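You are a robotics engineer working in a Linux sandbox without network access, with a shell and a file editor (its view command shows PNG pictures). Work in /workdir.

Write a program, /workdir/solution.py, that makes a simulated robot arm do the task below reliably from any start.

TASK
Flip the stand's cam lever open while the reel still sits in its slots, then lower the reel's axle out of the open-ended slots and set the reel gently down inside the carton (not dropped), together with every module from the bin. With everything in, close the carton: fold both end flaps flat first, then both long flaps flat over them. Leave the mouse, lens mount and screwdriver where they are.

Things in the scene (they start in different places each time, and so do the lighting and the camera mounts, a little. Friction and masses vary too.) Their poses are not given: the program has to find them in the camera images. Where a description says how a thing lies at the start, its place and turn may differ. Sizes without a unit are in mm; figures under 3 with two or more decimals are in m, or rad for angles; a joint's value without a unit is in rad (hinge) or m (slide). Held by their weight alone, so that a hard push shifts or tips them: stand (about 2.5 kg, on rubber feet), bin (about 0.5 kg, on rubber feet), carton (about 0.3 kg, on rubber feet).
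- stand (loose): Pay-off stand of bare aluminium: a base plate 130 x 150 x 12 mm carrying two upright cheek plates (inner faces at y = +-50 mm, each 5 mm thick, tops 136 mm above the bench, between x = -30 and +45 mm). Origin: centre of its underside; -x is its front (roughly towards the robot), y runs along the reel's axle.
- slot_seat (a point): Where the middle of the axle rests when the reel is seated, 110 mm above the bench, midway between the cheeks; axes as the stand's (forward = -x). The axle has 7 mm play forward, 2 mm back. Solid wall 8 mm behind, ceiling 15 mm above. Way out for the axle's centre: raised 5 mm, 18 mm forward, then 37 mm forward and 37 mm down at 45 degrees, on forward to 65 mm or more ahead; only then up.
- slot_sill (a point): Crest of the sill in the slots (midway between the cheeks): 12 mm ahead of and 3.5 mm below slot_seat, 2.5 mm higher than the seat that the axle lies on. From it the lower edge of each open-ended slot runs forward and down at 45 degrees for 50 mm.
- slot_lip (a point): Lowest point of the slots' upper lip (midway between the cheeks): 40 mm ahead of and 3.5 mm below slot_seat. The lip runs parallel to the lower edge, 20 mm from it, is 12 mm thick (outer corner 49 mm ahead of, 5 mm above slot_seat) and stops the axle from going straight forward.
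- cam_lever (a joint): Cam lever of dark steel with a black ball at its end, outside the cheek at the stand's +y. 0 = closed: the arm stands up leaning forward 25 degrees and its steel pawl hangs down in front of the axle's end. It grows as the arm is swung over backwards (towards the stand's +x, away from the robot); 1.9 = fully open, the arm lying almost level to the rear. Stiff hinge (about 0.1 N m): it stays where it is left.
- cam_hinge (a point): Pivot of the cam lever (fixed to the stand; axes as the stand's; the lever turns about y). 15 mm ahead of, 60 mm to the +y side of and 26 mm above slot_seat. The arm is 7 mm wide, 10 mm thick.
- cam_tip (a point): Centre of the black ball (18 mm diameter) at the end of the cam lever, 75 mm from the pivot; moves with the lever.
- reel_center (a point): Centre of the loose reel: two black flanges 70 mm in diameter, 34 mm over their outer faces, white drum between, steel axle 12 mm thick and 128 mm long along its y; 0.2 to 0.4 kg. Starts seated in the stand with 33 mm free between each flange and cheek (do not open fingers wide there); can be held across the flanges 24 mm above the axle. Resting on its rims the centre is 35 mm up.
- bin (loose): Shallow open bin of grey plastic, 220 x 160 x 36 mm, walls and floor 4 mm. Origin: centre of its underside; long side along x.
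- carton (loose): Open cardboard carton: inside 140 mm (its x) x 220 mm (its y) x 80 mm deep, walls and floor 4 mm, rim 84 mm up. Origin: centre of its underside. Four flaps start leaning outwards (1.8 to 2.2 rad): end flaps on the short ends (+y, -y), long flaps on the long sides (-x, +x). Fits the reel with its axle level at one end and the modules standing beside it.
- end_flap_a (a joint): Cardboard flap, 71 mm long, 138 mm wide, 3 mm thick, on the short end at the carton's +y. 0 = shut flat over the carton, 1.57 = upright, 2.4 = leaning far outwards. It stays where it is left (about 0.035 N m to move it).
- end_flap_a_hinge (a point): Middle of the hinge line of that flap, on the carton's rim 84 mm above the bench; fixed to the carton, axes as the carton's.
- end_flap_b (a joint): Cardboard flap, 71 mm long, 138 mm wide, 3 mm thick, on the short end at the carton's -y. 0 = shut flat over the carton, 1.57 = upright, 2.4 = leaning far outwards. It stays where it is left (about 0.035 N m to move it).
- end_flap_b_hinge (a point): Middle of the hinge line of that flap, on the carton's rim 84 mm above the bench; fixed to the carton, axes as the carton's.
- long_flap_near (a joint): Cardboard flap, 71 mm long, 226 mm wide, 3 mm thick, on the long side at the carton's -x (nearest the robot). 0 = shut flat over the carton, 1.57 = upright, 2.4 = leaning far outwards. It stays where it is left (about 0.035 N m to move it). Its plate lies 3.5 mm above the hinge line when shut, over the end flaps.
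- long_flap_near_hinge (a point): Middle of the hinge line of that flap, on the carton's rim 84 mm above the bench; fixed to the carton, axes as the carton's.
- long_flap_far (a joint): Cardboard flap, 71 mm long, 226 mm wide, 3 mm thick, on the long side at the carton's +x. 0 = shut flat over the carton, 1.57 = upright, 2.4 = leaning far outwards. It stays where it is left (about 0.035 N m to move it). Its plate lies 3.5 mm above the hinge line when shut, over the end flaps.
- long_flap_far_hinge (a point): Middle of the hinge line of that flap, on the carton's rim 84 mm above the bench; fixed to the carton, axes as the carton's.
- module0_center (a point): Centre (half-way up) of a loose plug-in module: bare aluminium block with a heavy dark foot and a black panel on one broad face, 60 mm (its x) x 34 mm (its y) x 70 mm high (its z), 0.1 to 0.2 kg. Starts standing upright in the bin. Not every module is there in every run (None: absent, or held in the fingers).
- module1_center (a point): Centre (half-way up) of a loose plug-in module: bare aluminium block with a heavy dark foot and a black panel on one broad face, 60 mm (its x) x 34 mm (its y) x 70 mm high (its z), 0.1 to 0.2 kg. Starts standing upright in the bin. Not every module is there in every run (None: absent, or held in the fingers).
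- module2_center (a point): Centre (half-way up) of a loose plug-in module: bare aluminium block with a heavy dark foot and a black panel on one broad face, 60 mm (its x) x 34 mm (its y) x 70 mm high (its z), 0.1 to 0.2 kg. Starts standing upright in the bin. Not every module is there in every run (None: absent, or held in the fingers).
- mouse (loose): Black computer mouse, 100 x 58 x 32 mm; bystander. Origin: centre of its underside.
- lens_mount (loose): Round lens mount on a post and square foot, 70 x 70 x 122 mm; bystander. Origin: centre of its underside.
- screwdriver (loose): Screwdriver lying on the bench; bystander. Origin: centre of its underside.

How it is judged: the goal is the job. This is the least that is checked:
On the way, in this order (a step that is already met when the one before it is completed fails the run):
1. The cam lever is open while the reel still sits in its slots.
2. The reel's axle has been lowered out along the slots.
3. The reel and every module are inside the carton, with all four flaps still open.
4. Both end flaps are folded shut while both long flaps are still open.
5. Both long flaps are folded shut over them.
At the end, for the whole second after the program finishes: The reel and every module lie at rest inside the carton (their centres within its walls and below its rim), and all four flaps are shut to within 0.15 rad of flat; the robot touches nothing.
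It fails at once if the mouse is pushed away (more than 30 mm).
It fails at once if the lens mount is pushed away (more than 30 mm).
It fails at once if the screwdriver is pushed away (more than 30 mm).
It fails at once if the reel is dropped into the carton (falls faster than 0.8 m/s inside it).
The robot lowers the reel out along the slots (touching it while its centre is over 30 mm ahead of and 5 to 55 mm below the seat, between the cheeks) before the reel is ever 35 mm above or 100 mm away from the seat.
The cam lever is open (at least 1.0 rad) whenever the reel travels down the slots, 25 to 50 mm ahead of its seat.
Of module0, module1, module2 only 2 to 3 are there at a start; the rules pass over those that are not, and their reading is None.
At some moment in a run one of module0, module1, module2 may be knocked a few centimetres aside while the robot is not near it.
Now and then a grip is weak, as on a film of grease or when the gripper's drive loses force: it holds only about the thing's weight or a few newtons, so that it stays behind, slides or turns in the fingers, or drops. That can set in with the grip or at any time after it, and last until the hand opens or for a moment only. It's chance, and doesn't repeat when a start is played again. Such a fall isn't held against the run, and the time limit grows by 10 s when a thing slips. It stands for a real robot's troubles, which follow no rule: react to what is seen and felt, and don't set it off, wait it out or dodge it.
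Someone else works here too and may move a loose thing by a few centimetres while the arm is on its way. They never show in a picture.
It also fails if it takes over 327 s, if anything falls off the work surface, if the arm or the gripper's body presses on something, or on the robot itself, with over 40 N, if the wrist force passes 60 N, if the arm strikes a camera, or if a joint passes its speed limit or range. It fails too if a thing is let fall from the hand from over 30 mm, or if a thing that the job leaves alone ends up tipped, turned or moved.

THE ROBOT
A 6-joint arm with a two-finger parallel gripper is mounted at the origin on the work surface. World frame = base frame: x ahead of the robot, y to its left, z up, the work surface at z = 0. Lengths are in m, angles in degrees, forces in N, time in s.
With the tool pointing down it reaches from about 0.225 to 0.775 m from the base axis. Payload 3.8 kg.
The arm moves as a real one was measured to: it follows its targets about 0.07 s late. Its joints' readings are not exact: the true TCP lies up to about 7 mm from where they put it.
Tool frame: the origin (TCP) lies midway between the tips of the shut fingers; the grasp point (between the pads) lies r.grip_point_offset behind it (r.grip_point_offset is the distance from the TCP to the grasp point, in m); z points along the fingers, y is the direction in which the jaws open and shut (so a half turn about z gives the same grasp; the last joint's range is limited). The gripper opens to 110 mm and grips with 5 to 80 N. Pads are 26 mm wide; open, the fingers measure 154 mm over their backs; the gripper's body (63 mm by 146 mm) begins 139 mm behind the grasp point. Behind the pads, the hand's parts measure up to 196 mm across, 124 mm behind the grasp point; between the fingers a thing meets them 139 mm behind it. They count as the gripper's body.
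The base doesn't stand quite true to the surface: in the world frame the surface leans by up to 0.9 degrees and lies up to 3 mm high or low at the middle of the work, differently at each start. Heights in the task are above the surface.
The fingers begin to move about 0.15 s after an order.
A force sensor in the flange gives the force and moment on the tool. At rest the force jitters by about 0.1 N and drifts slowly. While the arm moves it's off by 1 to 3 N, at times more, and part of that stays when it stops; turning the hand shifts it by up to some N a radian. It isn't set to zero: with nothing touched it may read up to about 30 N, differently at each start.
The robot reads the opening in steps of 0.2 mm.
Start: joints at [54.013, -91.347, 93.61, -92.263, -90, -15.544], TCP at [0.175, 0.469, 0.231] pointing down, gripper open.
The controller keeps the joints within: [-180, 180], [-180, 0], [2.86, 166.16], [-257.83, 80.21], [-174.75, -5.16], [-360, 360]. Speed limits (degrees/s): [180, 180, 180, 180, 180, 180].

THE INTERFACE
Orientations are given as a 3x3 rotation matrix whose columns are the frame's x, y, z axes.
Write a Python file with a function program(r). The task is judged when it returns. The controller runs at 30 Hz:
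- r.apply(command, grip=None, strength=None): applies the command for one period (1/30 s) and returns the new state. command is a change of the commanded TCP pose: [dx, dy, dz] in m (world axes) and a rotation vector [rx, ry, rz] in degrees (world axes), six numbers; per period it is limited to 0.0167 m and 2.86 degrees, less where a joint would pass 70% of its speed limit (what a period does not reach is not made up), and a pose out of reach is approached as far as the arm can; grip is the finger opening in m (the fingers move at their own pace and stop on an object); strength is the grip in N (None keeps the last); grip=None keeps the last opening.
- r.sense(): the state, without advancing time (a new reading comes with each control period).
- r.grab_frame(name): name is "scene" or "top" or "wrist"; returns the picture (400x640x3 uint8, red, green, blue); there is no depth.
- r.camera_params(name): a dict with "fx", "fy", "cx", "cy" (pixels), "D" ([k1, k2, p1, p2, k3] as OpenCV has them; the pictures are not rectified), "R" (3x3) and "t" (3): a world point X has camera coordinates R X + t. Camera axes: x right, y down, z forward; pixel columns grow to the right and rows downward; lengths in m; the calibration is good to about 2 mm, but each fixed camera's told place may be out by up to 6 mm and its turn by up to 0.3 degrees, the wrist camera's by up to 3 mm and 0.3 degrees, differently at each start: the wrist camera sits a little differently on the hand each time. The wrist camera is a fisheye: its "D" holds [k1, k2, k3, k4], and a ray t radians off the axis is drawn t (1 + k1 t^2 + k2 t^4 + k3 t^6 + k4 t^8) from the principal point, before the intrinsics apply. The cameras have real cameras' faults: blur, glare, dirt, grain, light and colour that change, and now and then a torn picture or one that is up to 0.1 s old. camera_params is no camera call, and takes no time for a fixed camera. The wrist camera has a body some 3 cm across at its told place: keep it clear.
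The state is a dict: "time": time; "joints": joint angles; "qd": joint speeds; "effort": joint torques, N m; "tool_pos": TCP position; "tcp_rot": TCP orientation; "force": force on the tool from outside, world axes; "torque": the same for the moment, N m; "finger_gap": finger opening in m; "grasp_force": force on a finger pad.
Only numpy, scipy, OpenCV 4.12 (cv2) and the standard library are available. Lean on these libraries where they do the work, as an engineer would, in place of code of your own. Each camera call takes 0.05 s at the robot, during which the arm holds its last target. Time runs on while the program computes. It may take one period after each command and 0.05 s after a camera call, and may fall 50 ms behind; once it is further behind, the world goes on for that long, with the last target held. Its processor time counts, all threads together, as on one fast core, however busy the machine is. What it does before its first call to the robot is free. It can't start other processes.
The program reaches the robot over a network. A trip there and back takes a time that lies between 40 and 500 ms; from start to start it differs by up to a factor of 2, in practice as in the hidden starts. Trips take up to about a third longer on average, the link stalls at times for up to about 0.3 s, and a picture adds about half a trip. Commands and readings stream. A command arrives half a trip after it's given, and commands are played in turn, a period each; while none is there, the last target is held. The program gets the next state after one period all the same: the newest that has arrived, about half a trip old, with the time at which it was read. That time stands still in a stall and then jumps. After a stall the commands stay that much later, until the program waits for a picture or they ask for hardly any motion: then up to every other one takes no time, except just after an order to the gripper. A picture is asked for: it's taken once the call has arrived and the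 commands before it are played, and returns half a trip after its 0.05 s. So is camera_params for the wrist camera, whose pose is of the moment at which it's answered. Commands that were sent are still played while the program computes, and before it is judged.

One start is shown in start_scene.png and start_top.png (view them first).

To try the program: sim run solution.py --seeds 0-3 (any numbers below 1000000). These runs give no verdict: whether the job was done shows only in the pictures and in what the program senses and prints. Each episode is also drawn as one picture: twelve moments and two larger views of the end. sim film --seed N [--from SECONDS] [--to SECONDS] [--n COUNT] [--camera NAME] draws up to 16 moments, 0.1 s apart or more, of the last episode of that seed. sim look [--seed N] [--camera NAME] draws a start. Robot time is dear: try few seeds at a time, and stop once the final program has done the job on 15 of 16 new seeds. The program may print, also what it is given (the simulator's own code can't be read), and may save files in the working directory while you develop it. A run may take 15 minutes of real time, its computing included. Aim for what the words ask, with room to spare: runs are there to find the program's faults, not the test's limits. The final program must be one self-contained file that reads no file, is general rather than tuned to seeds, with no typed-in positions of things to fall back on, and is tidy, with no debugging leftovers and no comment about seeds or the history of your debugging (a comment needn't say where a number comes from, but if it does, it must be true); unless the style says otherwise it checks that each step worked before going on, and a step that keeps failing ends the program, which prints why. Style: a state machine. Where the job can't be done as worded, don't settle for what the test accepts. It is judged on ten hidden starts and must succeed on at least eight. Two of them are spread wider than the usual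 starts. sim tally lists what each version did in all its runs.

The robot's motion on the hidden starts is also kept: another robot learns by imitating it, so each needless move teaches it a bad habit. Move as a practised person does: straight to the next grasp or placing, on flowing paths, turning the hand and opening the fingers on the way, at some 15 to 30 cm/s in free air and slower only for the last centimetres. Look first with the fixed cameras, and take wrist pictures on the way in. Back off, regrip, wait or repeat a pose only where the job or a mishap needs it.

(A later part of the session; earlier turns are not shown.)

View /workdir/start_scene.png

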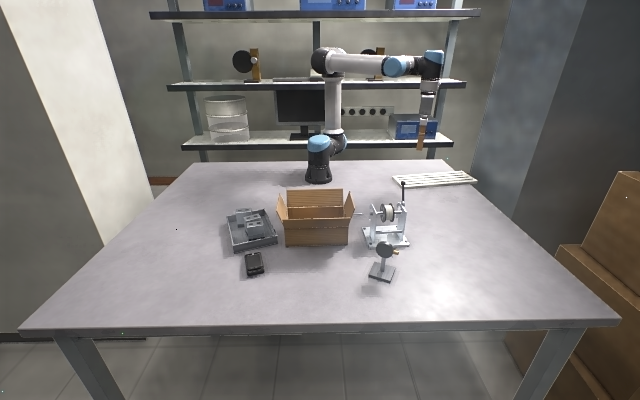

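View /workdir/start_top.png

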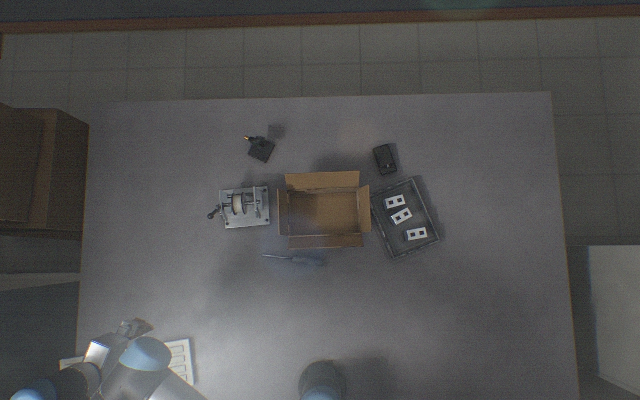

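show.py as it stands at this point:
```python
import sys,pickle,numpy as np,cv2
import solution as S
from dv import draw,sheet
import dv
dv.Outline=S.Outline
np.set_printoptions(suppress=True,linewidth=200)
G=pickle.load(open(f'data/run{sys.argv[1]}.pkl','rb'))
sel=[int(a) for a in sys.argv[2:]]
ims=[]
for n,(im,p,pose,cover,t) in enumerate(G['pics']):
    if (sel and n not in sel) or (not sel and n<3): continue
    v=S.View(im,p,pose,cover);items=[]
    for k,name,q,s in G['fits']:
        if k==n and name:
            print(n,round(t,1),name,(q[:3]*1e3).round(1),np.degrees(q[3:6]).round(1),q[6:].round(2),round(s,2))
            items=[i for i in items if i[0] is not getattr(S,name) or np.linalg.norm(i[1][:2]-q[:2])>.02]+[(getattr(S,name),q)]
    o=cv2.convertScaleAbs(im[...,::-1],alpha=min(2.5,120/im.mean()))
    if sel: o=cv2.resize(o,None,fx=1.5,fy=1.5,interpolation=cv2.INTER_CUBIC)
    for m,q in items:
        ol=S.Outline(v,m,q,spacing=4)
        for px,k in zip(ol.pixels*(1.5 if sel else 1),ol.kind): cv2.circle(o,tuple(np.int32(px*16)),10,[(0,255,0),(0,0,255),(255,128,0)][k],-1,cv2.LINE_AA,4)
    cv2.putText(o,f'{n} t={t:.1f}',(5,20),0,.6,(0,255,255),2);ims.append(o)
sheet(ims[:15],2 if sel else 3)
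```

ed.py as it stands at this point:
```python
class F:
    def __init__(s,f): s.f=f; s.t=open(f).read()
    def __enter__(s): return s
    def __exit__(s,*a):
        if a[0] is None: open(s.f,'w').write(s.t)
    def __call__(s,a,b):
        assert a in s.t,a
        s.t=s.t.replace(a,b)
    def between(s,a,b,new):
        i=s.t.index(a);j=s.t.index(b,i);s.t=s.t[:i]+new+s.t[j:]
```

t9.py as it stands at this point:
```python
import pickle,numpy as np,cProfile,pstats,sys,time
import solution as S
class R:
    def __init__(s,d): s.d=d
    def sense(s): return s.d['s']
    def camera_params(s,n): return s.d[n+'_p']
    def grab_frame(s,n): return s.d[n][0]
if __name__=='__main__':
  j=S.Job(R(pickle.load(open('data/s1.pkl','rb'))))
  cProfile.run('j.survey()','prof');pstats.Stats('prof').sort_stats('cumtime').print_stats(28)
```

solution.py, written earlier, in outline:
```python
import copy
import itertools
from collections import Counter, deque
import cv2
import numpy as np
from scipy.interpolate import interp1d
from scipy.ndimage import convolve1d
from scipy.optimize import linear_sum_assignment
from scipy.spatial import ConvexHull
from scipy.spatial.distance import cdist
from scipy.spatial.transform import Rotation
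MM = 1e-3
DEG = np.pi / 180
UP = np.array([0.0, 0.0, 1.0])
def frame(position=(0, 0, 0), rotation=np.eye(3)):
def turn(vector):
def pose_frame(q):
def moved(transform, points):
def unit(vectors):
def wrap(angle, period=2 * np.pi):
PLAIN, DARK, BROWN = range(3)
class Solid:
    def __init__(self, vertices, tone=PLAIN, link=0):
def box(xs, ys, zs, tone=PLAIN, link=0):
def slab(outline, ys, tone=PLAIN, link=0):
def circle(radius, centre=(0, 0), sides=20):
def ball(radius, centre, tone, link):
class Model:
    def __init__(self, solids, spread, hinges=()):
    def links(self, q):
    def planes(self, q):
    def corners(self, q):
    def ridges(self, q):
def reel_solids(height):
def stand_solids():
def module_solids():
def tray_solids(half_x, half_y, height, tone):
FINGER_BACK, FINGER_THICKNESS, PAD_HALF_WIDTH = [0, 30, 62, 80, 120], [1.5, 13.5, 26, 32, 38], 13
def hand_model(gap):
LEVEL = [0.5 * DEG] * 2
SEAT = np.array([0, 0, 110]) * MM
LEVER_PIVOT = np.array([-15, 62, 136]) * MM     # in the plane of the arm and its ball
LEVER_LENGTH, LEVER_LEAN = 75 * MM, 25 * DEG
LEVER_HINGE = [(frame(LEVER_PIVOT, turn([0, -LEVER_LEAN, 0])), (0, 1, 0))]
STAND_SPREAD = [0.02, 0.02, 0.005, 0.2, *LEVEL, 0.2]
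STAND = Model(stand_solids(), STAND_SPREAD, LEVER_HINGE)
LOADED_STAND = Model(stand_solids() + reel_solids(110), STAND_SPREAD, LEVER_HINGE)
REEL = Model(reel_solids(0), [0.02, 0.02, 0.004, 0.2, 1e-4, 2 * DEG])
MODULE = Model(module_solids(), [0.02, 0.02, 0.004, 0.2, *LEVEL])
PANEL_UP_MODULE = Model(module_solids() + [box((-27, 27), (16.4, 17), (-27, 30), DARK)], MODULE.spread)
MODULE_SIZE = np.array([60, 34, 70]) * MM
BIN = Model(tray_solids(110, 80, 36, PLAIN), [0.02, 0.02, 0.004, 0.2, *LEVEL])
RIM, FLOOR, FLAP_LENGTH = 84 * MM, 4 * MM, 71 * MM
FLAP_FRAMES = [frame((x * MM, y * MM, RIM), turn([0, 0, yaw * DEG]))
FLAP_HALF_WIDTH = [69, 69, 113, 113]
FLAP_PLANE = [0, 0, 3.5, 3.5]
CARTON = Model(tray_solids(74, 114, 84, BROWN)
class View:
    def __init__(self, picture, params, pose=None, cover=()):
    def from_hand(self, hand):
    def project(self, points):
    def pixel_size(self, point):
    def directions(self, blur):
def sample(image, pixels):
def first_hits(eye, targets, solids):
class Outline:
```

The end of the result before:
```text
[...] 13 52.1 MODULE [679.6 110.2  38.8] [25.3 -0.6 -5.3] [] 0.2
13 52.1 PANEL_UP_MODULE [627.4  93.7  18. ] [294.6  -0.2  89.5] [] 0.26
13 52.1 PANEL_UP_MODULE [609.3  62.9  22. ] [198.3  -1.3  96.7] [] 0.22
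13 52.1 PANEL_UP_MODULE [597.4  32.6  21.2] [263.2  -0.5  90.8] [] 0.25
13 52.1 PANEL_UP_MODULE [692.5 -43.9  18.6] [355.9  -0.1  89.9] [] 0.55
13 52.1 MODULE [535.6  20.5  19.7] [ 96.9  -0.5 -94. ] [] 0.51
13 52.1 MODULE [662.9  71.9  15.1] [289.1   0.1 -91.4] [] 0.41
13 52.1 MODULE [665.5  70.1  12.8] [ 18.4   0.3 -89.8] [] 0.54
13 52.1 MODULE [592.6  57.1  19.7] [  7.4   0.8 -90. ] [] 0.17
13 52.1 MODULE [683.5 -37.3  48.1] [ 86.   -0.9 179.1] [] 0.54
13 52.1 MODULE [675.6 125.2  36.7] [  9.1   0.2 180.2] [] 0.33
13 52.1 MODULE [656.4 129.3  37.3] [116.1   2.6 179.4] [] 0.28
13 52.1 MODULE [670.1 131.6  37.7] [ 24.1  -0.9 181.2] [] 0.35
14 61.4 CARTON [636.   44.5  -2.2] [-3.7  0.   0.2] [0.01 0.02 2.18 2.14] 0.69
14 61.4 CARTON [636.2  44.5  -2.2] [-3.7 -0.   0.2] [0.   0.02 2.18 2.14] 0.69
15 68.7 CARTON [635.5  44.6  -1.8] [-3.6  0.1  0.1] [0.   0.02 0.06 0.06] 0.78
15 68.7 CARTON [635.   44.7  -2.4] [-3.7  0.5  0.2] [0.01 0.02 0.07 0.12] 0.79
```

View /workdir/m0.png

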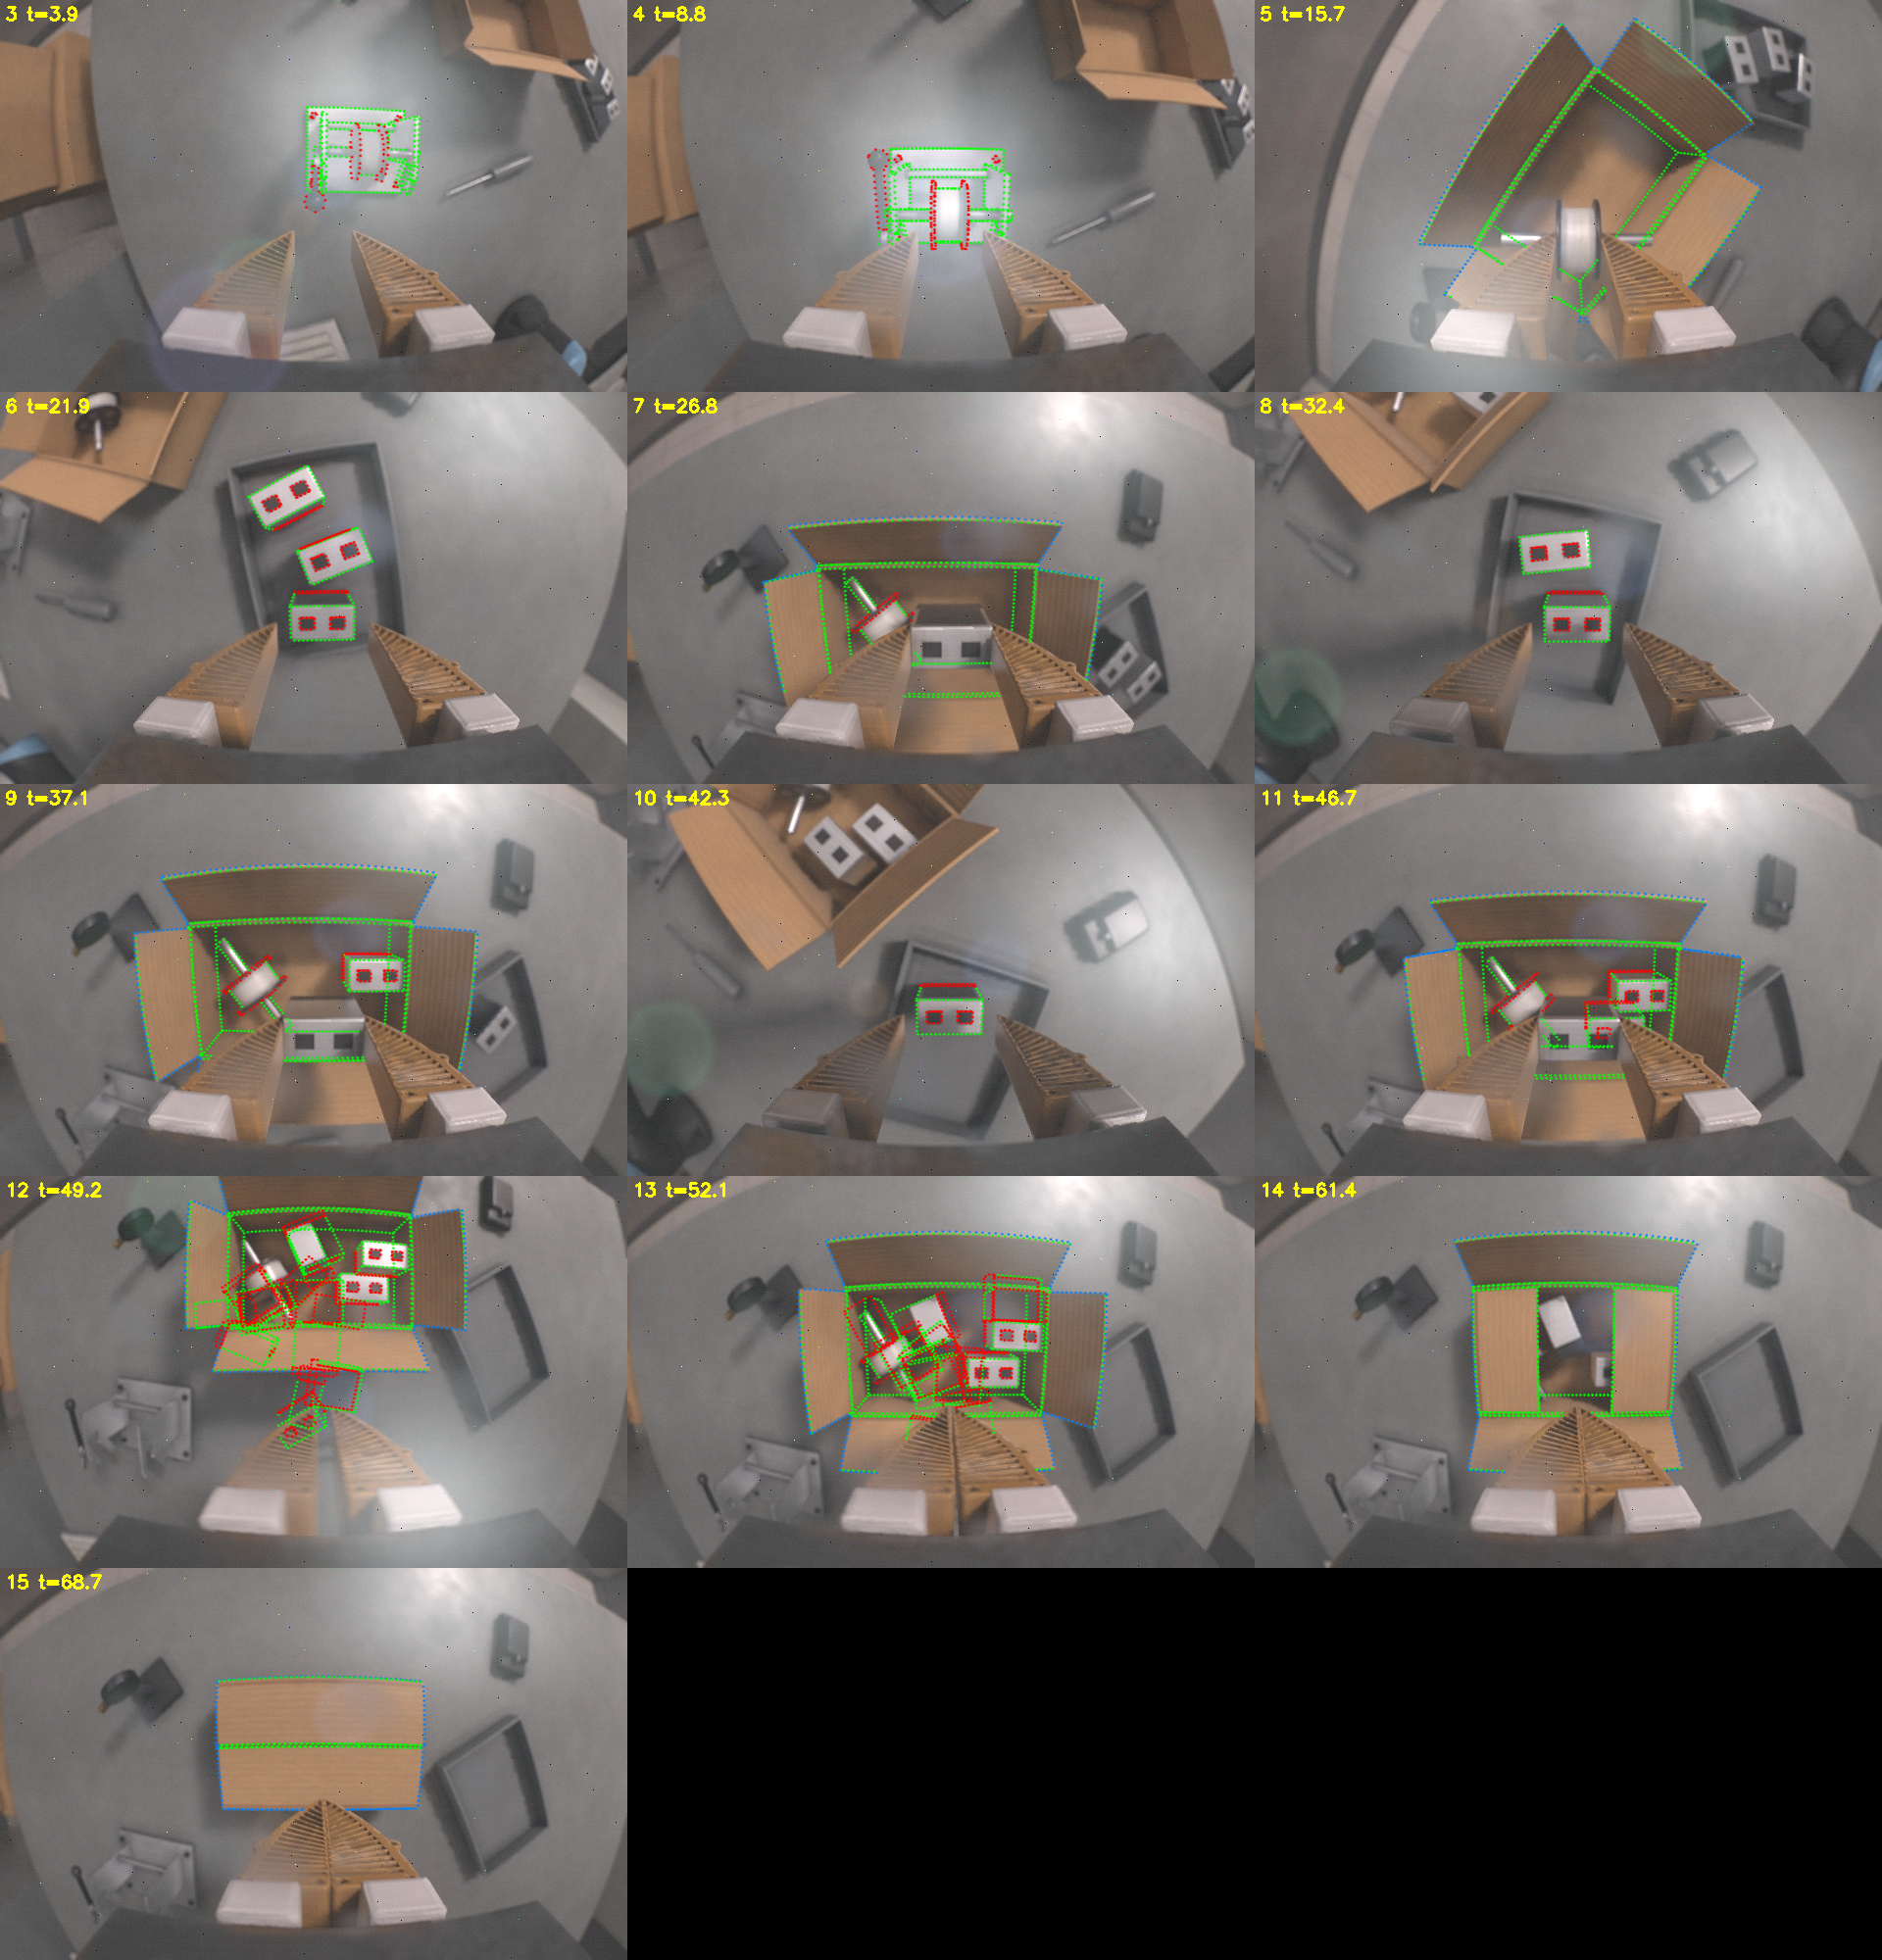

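```bash
cd /workdir && python3 - <<'P'
import pickle,numpy as np
np.set_printoptions(suppress=True,linewidth=200)
G=pickle.load(open('data/run28.pkl','rb'))
for n,name,q,s in G['fits']:
    if n in(-11,-9,-7): print(n,name,(q[:3]*1e3).round(1),np.degrees(q[3:6]).round(1),round(s,2))
for s in list(range(12,26))+[27,28,30,31]:
    G=pickle.load(open(f'data/run{s}.pkl','rb'))
    print(s,'stand',[round(q[2]*1e3,1) for n,name,q,sc in G['fits'] if name=='LOADED_STAND'][-1:],' '.join(f"{q[2]*1e3:.1f}({sc:.2f})" for n,name,q,sc in G['fits'] if name=='CARTON'))
P
python3 show.py 31 5 7 8 9
```

View /workdir/m0.png

```text
-7 MODULE [ -0.7   0.2 -11. ] [90.  -0.  -0.2] 0.6
-9 MODULE [ -1.2   0.2 -11.3] [90.1  0.   0.7] 0.75
-11 MODULE [ -0.7   0.2 -11. ] [90.  0. -0.] 0.58
-11 MODULE [-13.8   0.2 -11.1] [90.1 -0.  19.6] 0.69
-11 MODULE [ -0.8   0.3 -11.3] [90.  -0.  -0.1] 0.59
-11 MODULE [ -6.4   0.2 -10.8] [90.1  0.   8.8] 0.53
12 stand [np.float64(-0.3)] -5.1(0.69) -2.0(0.68) -2.6(0.66) -2.6(0.66) -3.6(0.62) -3.7(0.62) -2.9(0.64) -3.0(0.65) -2.5(0.67) -2.6(0.67) -2.6(0.73) -2.5(0.75) -3.1(0.76) -3.4(0.75)
13 stand [np.float64(-6.4)] 2.1(0.70) -3.2(0.67) -3.5(0.70) -3.8(0.70) -4.1(0.72) -3.5(0.73) -3.5(0.73) -2.9(0.73) -2.9(0.73) -3.1(0.77) -2.9(0.78) -3.0(0.77) -3.6(0.78)
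14 stand [np.float64(-5.3)] -2.7(0.67) -5.7(0.67) -6.7(0.69) -6.9(0.72) -6.5(0.70) -6.1(0.68) -6.1(0.68) -5.7(0.73) -5.7(0.73) -5.0(0.75) -5.9(0.77)
15 stand [np.float64(-4.0)] -6.0(0.68) -7.7(0.70) -7.4(0.71) -7.7(0.71) -7.6(0.69) -7.6(0.69) -7.2(0.75) -7.2(0.75) -5.6(0.65) -6.6(0.70)
16 stand [np.float64(0.3)] -5.5(0.58) -1.9(0.65) -1.7(0.66) -2.0(0.64) -2.2(0.64) -2.4(0.63) -2.3(0.63) -1.8(0.66) -1.8(0.66) -2.1(0.75) -2.1(0.75) -0.7(0.70) -0.7(0.70)
17 stand [np.float64(-0.6)] -2.1(0.67) -2.0(0.59) -0.6(0.58) -2.7(0.54) -2.9(0.61) -3.0(0.62) -1.9(0.57) -2.0(0.57) -0.7(0.62) -2.5(0.55) -2.5(0.55) -2.7(0.57) -2.6(0.57) -2.5(0.63) -2.6(0.62) -1.3(0.69) -1.3(0.70) -0.5(0.84) -0.2(0.84)
18 stand [np.float64(-1.6)] -3.2(0.67) -1.4(0.57) -1.2(0.57) -1.8(0.59) -1.7(0.55) -1.7(0.55) -1.2(0.59) -1.2(0.59) -0.4(0.80) -0.5(0.80)
19 stand [np.float64(-9.1)] 3.3(0.68) -5.4(0.68) -5.3(0.64) -7.0(0.58) -6.3(0.65) -6.2(0.65) -5.9(0.73) -5.7(0.74) -5.7(0.70) -6.2(0.68)
20 stand [np.float64(-1.4)] -1.0(0.68) -4.5(0.70) -5.2(0.68) -5.0(0.70) -5.7(0.64) -5.7(0.64) -4.8(0.67) -4.7(0.68) -2.8(0.84) -2.7(0.84)
21 stand [np.float64(-7.5)] 7.8(0.66) -4.1(0.67) -6.2(0.68) -6.1(0.70) -5.7(0.69) -5.8(0.68) -4.6(0.72) -4.8(0.71) -2.8(0.70) -3.8(0.74)
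22 stand [np.float64(-7.6)] -0.8(0.69) -6.1(0.69) -8.5(0.58) -8.1(0.67) -8.3(0.65) -8.1(0.66) -8.1(0.65) -7.4(0.71) -7.5(0.71) -6.4(0.76) -7.4(0.78)
23 stand [np.float64(-3.0)] 2.0(0.67) -1.7(0.66) -1.4(0.61) -1.7(0.66) -1.8(0.71) -1.7(0.65) -1.8(0.65) -0.2(0.70) -0.3(0.70) 0.1(0.77) -0.5(0.78)
24 stand [np.float64(-12.1)] -4.1(0.71) -5.0(0.68) -5.2(0.69) -5.5(0.69) -5.3(0.68) -4.9(0.70) -4.9(0.70) -4.5(0.72) -4.6(0.72) -4.3(0.79) -4.6(0.77)
25 stand [np.float64(-4.6)] -2.1(0.64) -6.1(0.65) -5.5(0.66) -3.0(0.70) -4.7(0.67) -5.1(0.66) -4.1(0.73) -4.1(0.73) -3.5(0.74) -4.5(0.73)
27 stand [np.float64(-8.4)] -0.6(0.70) -4.2(0.70) -4.8(0.60) -4.5(0.63) -4.7(0.62) -4.6(0.63) -4.6(0.60) -4.7(0.60) -3.7(0.66) -3.6(0.66) -2.2(0.75) -3.0(0.76)
28 stand [np.float64(-4.4)] 0.5(0.73) -2.3(0.61) -2.8(0.65) -2.8(0.63) -3.3(0.64) -3.1(0.61) -3.2(0.61) -2.4(0.61) -2.4(0.61) -2.2(0.69) -2.2(0.69) -1.8(0.78) -2.4(0.79)
30 stand [np.float64(-12.5)] -5.9(0.69) -8.3(0.62) -7.1(0.58) -7.8(0.58)
31 stand [np.float64(-6.7)] 9.9(0.58) 7.3(0.43) -1.8(0.66) -3.2(0.66) -3.4(0.66) -2.9(0.67) -3.4(0.68) -3.4(0.68) -3.9(0.61) -4.1(0.61) -3.6(0.63) -3.6(0.63) -3.4(0.65) -4.1(0.63) -4.0(0.64) -3.0(0.64) -3.1(0.64) -3.8(0.62) -3.7(0.63) -2.3(0.71) -2.3(0.71) -1.9(0.67) -1.8(0.67)
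5 18.0 CARTON [623.8  58.    7.3] [-2.5 -0.2 -0.2] [2.15 1.87 2.16 2.1 ] 0.43
7 29.5 CARTON [622.5  61.9  -1.8] [-2.6  0.   0.3] [2.19 1.86 2.07 2.14] 0.66
7 29.5 MODULE [628.8  84.   37.5] [84.3 -0.  -0.1] [] 0.45
7 29.5 REEL [619.   2.  36.] [55.5  0.  -0.2] [] 0.42
7 29.5 REEL [619.   2.  36.] [55.5  0.  -0.2] [] 0.42
8 31.4 CARTON [623.2  61.5  -3.2] [-2.6 -0.1  0.2] [2.19 1.87 2.19 2.16] 0.66
8 31.4 CARTON [623.4  61.5  -3.4] [-2.6 -0.2  0.3] [2.19 1.87 2.19 2.16] 0.66
8 31.4 BIN [536.3 266.3  11.4] [11.3 -0.   0. ] [] 0.5
8 31.4 MODULE [651.   60.4  36.5] [80.4  0.   0. ] [] 0.41
9 33.0 CARTON [623.6  61.7  -2.9] [-2.5 -0.4  0.1] [2.23 1.88 2.19 2.15] 0.67
9 33.0 MODULE [650.1  61.1  35.4] [81. -0. -0.] [] 0.64
9 33.0 REEL [619.9   3.5  35.4] [54.5 -0.  -0.2] [] 0.4
9 33.0 REEL [618.4   0.8  35.2] [58.   0.  -0.1] [] 0.36
```

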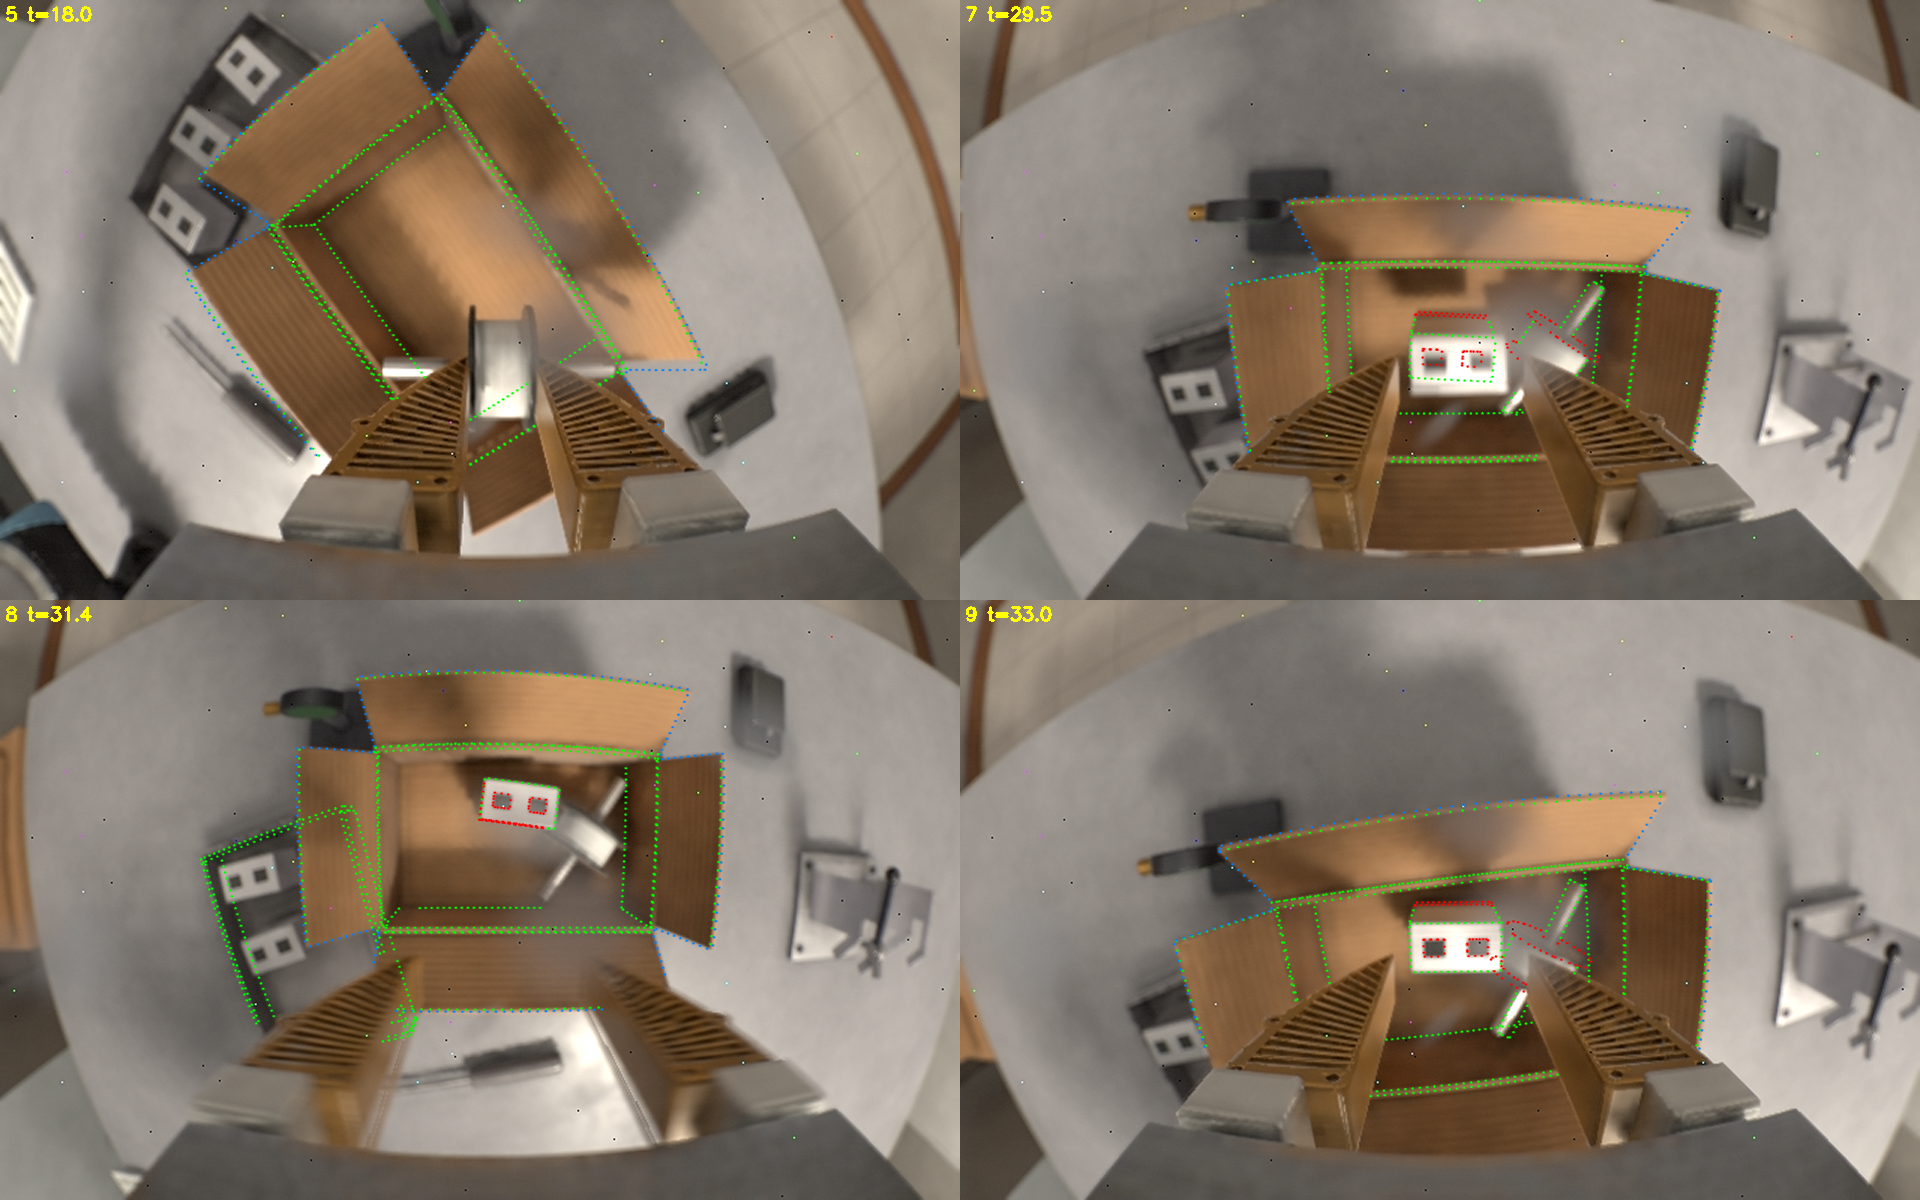

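```bash
cd /workdir && python3 - <<'P'
from ed import F
with F('p3_job.py') as r:
    r('touch_down(path, 30 * MM, 15 * MM','touch_down(path, 30 * MM, 20 * MM')
    r('''        if score < (0.42 if self.load.is_reel else 0.6):
            tilts = (0,) if self.load.is_reel else np.arange(-40, 41, 10)''','''        if score < (0.45 if self.load.is_reel else 0.6):
            tilts = (0,) if self.load.is_reel else np.arange(-30, 31, 10)''')
    r('''                if other_score > score + 0.05:
''','''                # A tilted block shows fewer faint edges, which flatters its score.
                other_score -= 0.4 * abs(other[about_jaws] - pose[about_jaws])
                if other_score > score + 0.05:
''')
    r('''        if carton is None:
            return False
        if any(''','''        if carton is None:
            return False
        if Outline(view, CARTON, carton, others).score() < 0.56:        # the flaps' lean can mask a wrong height
            starts = [np.r_[raised(carton, carton[2] + rise)[:6], self.carton[6:]] for rise in (-9 * MM, 0, 9 * MM)]
            carton = max((refine([view], CARTON, q, others) for q in starts), key=lambda fit: fit[1])[0]
        if any(''')
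    r('''        self.load = Thing(REEL, np.r_[-REEL_GRIP_HEIGHT * UP, 0, 0, 0])
''','''        self.load = Thing(REEL, np.r_[-REEL_GRIP_HEIGHT * UP, 0, 0, 0])
        self.carton[2] = self.stand[2]          # the wrist camera knows the bench's height best
''')
P
cat p1_vision.py p2_arm.py p3_job.py > solution.py
cat > t11.py <<'P'
import pickle,numpy as np,time
import solution as S
from t9 import R
j=S.Job(R(pickle.load(open('data/s1.pkl','rb'))))
for s in list(range(12,26))+[27,28,30,31]:
    G=pickle.load(open(f'data/run{s}.pkl','rb'))
    C=[f for f in G['fits'] if f[1]=='CARTON'];n=C[1][0];im,p,pose,cover,t=G['pics'][n];v=S.View(im,p,pose,cover)
    st=min((x[2] for x in G['steps']),key=lambda x:abs(x['time']-t));j.arm.state=st;j.arm.pose=j.arm.measured();j.load=S.Thing(S.REEL,np.array([0,0,-.014,0,0,0]))
    ref=C[-4][2] if s!=30 else C[-1][2];out=[];t=time.process_time()
    for dz in(-14,-8,0,8,14):
        for d in((0,0),(.03,-.025)):
            j.carton=C[0][2].copy();j.carton[2]=ref[2]+dz*1e-3;j.carton[:2]=ref[:2]+d
            ok=j.see_carton(v);e=(j.carton-ref)[:3]*1e3;out.append(f"{np.hypot(*e[:2]):.0f}/{e[2]:.0f}" if ok else 'X')
    print(s,' '.join(out),round((time.process_time()-t)/10,2))
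P
python3 t11.py
```

```text
12 1/0 1/0 1/0 1/0 1/1 1/1 1/1 1/1 1/1 1/1 0.56
13 2/-0 2/-0 2/-0 2/-0 2/-0 2/-0 2/0 2/-0 2/0 2/0 0.57
14 1/-0 1/-0 1/-0 1/-0 1/0 1/0 1/0 1/0 1/0 1/0 0.63
15 3/-1 3/-1 3/-1 3/-1 3/-1 3/-1 3/-0 3/-0 3/-0 3/-0 0.63
16 3/-4 1/0 1/0 1/0 1/0 1/0 1/0 1/0 1/1 1/1 0.61
17 0/-1 0/-1 1/-1 0/-1 1/-1 1/-1 1/-0 1/-0 1/0 1/0 0.55
18 1/-1 1/-1 1/-1 1/-0 1/-0 1/-0 0/0 1/0 1/-0 1/0 0.62
19 0/-1 0/-1 1/-0 1/-0 0/0 0/-0 0/0 0/0 0/1 0/1 0.5
20 1/-1 1/-1 1/-0 1/-0 1/-0 1/0 1/0 1/0 1/1 1/1 0.41
21 3/0 3/0 2/0 2/-0 2/0 2/0 2/0 2/0 2/0 2/0 0.72
22 4/-1 4/-1 3/0 3/1 3/1 3/1 3/1 3/1 3/2 1/-1 0.62
23 3/-2 3/-2 3/-2 3/-2 3/-1 3/-1 3/-1 3/-1 4/7 4/7 0.62
24 1/-1 1/-1 1/-1 1/-1 1/-0 1/-0 1/-0 1/-0 1/0 1/0 0.58
25 1/-3 1/-3 1/-2 1/-2 1/-2 1/-2 1/-2 1/-2 1/-2 1/-2 0.8
27 0/-1 0/-2 0/-1 0/-1 1/-1 1/-1 1/-0 1/-0 1/0 1/0 0.55
28 1/-0 1/-0 1/-0 1/-0 1/-0 1/-0 1/0 1/0 4/9 1/0 0.64
30 2/-1 2/-1 2/-1 2/-1 2/-1 2/-0 2/-0 2/-0 2/-0 2/-0 0.6
31 2/0 2/0 2/0 2/0 2/0 2/0 2/1 2/1 1/1 1/1 0.76
```

```bash
cd /workdir && python3 - <<'P'
import pickle,numpy as np
for s,t in {13:17.0,16:18.9,18:16.7,20:16.1,23:9.4,24:17.0,27:16.3,31:17.5}.items():
    G=pickle.load(open(f'data/run{s}.pkl','rb'));C=[f for f in G['fits'] if f[1]=='CARTON']
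    st=min((x[2] for x in G['steps']),key=lambda x:abs(x['time']-t));d=st['tool_pos']-C[0][2][:3]
    print(s,(d*1e3).round(),round(np.linalg.norm(d)*1e3),'look at',round(G['pics'][C[1][0]][4],1),'move at',t, np.degrees(C[1][2][3]-C[0][2][3]).round(1))
P
sim tally | tail -30
```

```text
13 [ -32. -120.  231.] 262 look at 17.9 move at 17.0 0.2
16 [ -24. -118.  239.] 267 look at 19.8 move at 18.9 0.4
18 [  0. -28. 205.] 207 look at 17.1 move at 16.7 0.2
20 [ -24. -130.  231.] 266 look at 17.0 move at 16.1 0.3
23 [-40. 244. 143.] 286 look at 14.9 move at 9.4 0.4
24 [ -40. -132.  231.] 269 look at 17.9 move at 17.0 0.4
27 [ -90. -141.  231.] 285 look at 17.3 move at 16.3 0.2
31 [ -5. -33. 218.] 220 look at 18.0 move at 17.5 -0.3
version 1, probe.py: 2 runs, on seeds 0-1; peak wrist force 0 N, highest fall 0 mm, largest shift of a thing to be left alone 0 mm
version 2, probe.py: 40 runs, on seeds 0-39; peak wrist force 0 N, highest fall 0 mm, largest shift of a thing to be left alone 0 mm
version 3, survey.py: 1 runs, on seeds 10; peak wrist force 2 N, highest fall 0 mm, largest shift of a thing to be left alone 0 mm
version 4, dev.py: 1 runs, on seeds 10; peak wrist force 2 N, highest fall 0 mm, largest shift of a thing to be left alone 0 mm
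version 5, dev.py: 1 runs, on seeds 10; peak wrist force 40 N, highest fall 0 mm, largest shift of a thing to be left alone 0 mm
version 6, dev.py: 5 runs, on seeds 0-3,10; peak wrist force 36 N, highest fall 31 mm, largest shift of a thing to be left alone 1 mm
version 7, dev.py: 4 runs, on seeds 0-3; peak wrist force 21 N, highest fall 15 mm, largest shift of a thing to be left alone 1 mm
version 8, dev.py: 8 runs, on seeds 4-11; peak wrist force 61 N, highest fall 161 mm, largest shift of a thing to be left alone 1 mm
version 9, dev.py: 4 runs, on seeds 7-8,11-12; peak wrist force 21 N, highest fall 107 mm, largest shift of a thing to be left alone 1 mm
version 10, dev.py: 8 runs, on seeds 12-19; peak wrist force 34 N, highest fall 0 mm, largest shift of a thing to be left alone 0 mm
version 11, dev.py: 4 runs, on seeds 20-23; peak wrist force 16 N, highest fall 0 mm, largest shift of a thing to be left alone 0 mm
version 12, dev.py: 6 runs, on seeds 24-25,27-28,30-31; peak wrist force 67 N, highest fall 70 mm, largest shift of a thing to be left alone 0 mm
The program as it stands hasn't run.
```

```bash
cd /workdir && cat > t12.py <<'P'
import pickle,numpy as np,itertools
import solution as S
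from t9 import R
j=S.Job(R(pickle.load(open('data/s1.pkl','rb'))))
for fl in (1.8,2.2):
  for ws in itertools.product((60,34),repeat=3):
    j.carton=np.array([.6,0,0,0,0,0,fl,fl,fl,fl]);j.stand=np.array([.5,.3,0,0,0,0,1.8]);j.arm.pose=np.array([.5,0,.2,-.1,0,0])
    j.things=[S.Thing(S.MODULE,np.array([.5,-.4-.1*k,.039,0,0,0])) for k in range(3)];out=[]
    for w in (0,)+ws:
        if w: j.things.pop(0)
        j.load=S.Thing(S.MODULE,np.array([0,0,-.01,np.pi/2*(w==60),0,0])) if w else S.Thing(S.REEL,np.array([0,0,-.013,0,0,0]))
        j.arm.held_width=(w or 34)*1e-3-1e-3
        p,room=j.choose_place();out.append(f"({p[0]*1e3:.0f},{p[1]*1e3:.0f},{np.degrees(p[3]):.0f}) {room*1e3:.1f}")
        t=j.load;t.pose=S.absolute(S.absolute(j.carton,p),t.pose);j.things.append(t);j.load=None
    print(fl,ws,' | '.join(out))
P
python3 t12.py
```

```text
1.8 (60, 60, 60) (0,56,-55) 11.2 | (44,-52,0) 9.0 | (2,-52,0) 8.6 | (-40,-52,0) 8.6
1.8 (60, 60, 34) (0,56,-55) 11.2 | (44,-52,0) 9.0 | (2,-52,0) 8.6 | (39,11,0) 0.6
1.8 (60, 34, 60) (0,56,-55) 11.2 | (44,-52,0) 9.0 | (-11,-65,0) 8.6 | (-8,-4,-90) 5.3
1.8 (60, 34, 34) (0,56,-55) 11.2 | (44,-52,0) 9.0 | (-11,-65,0) 8.6 | (-9,-10,0) 6.6
1.8 (34, 60, 60) (0,56,-55) 11.2 | (31,-65,0) 9.0 | (-25,-52,0) 9.0 | (49,0,0) 3.6
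1.8 (34, 60, 34) (0,56,-55) 11.2 | (31,-65,0) 9.0 | (-25,-52,0) 9.0 | (31,-8,0) 8.6
1.8 (34, 34, 60) (0,56,-55) 11.2 | (31,-65,0) 9.0 | (-21,-23,0) 8.6 | (49,0,0) 3.6
1.8 (34, 34, 34) (0,56,-55) 11.2 | (31,-65,0) 9.0 | (-21,-23,0) 8.6 | (39,-16,0) 0.4
2.2 (60, 60, 60) (0,56,-55) 11.2 | (44,-52,0) 9.0 | (2,-52,0) 8.6 | (-40,-52,0) 8.6
2.2 (60, 60, 34) (0,56,-55) 11.2 | (44,-52,0) 9.0 | (2,-52,0) 8.6 | (39,11,0) 0.6
2.2 (60, 34, 60) (0,56,-55) 11.2 | (44,-52,0) 9.0 | (-11,-65,0) 8.6 | (-8,-4,-90) 5.3
2.2 (60, 34, 34) (0,56,-55) 11.2 | (44,-52,0) 9.0 | (-11,-65,0) 8.6 | (-9,-10,0) 6.6
2.2 (34, 60, 60) (0,56,-55) 11.2 | (31,-65,0) 9.0 | (-25,-52,0) 9.0 | (49,0,0) 3.6
2.2 (34, 60, 34) (0,56,-55) 11.2 | (31,-65,0) 9.0 | (-25,-52,0) 9.0 | (31,-8,0) 8.6
2.2 (34, 34, 60) (0,56,-55) 11.2 | (31,-65,0) 9.0 | (-21,-23,0) 8.6 | (49,0,0) 3.6
2.2 (34, 34, 34) (0,56,-55) 11.2 | (31,-65,0) 9.0 | (-21,-23,0) 8.6 | (39,-16,0) 0.4
```

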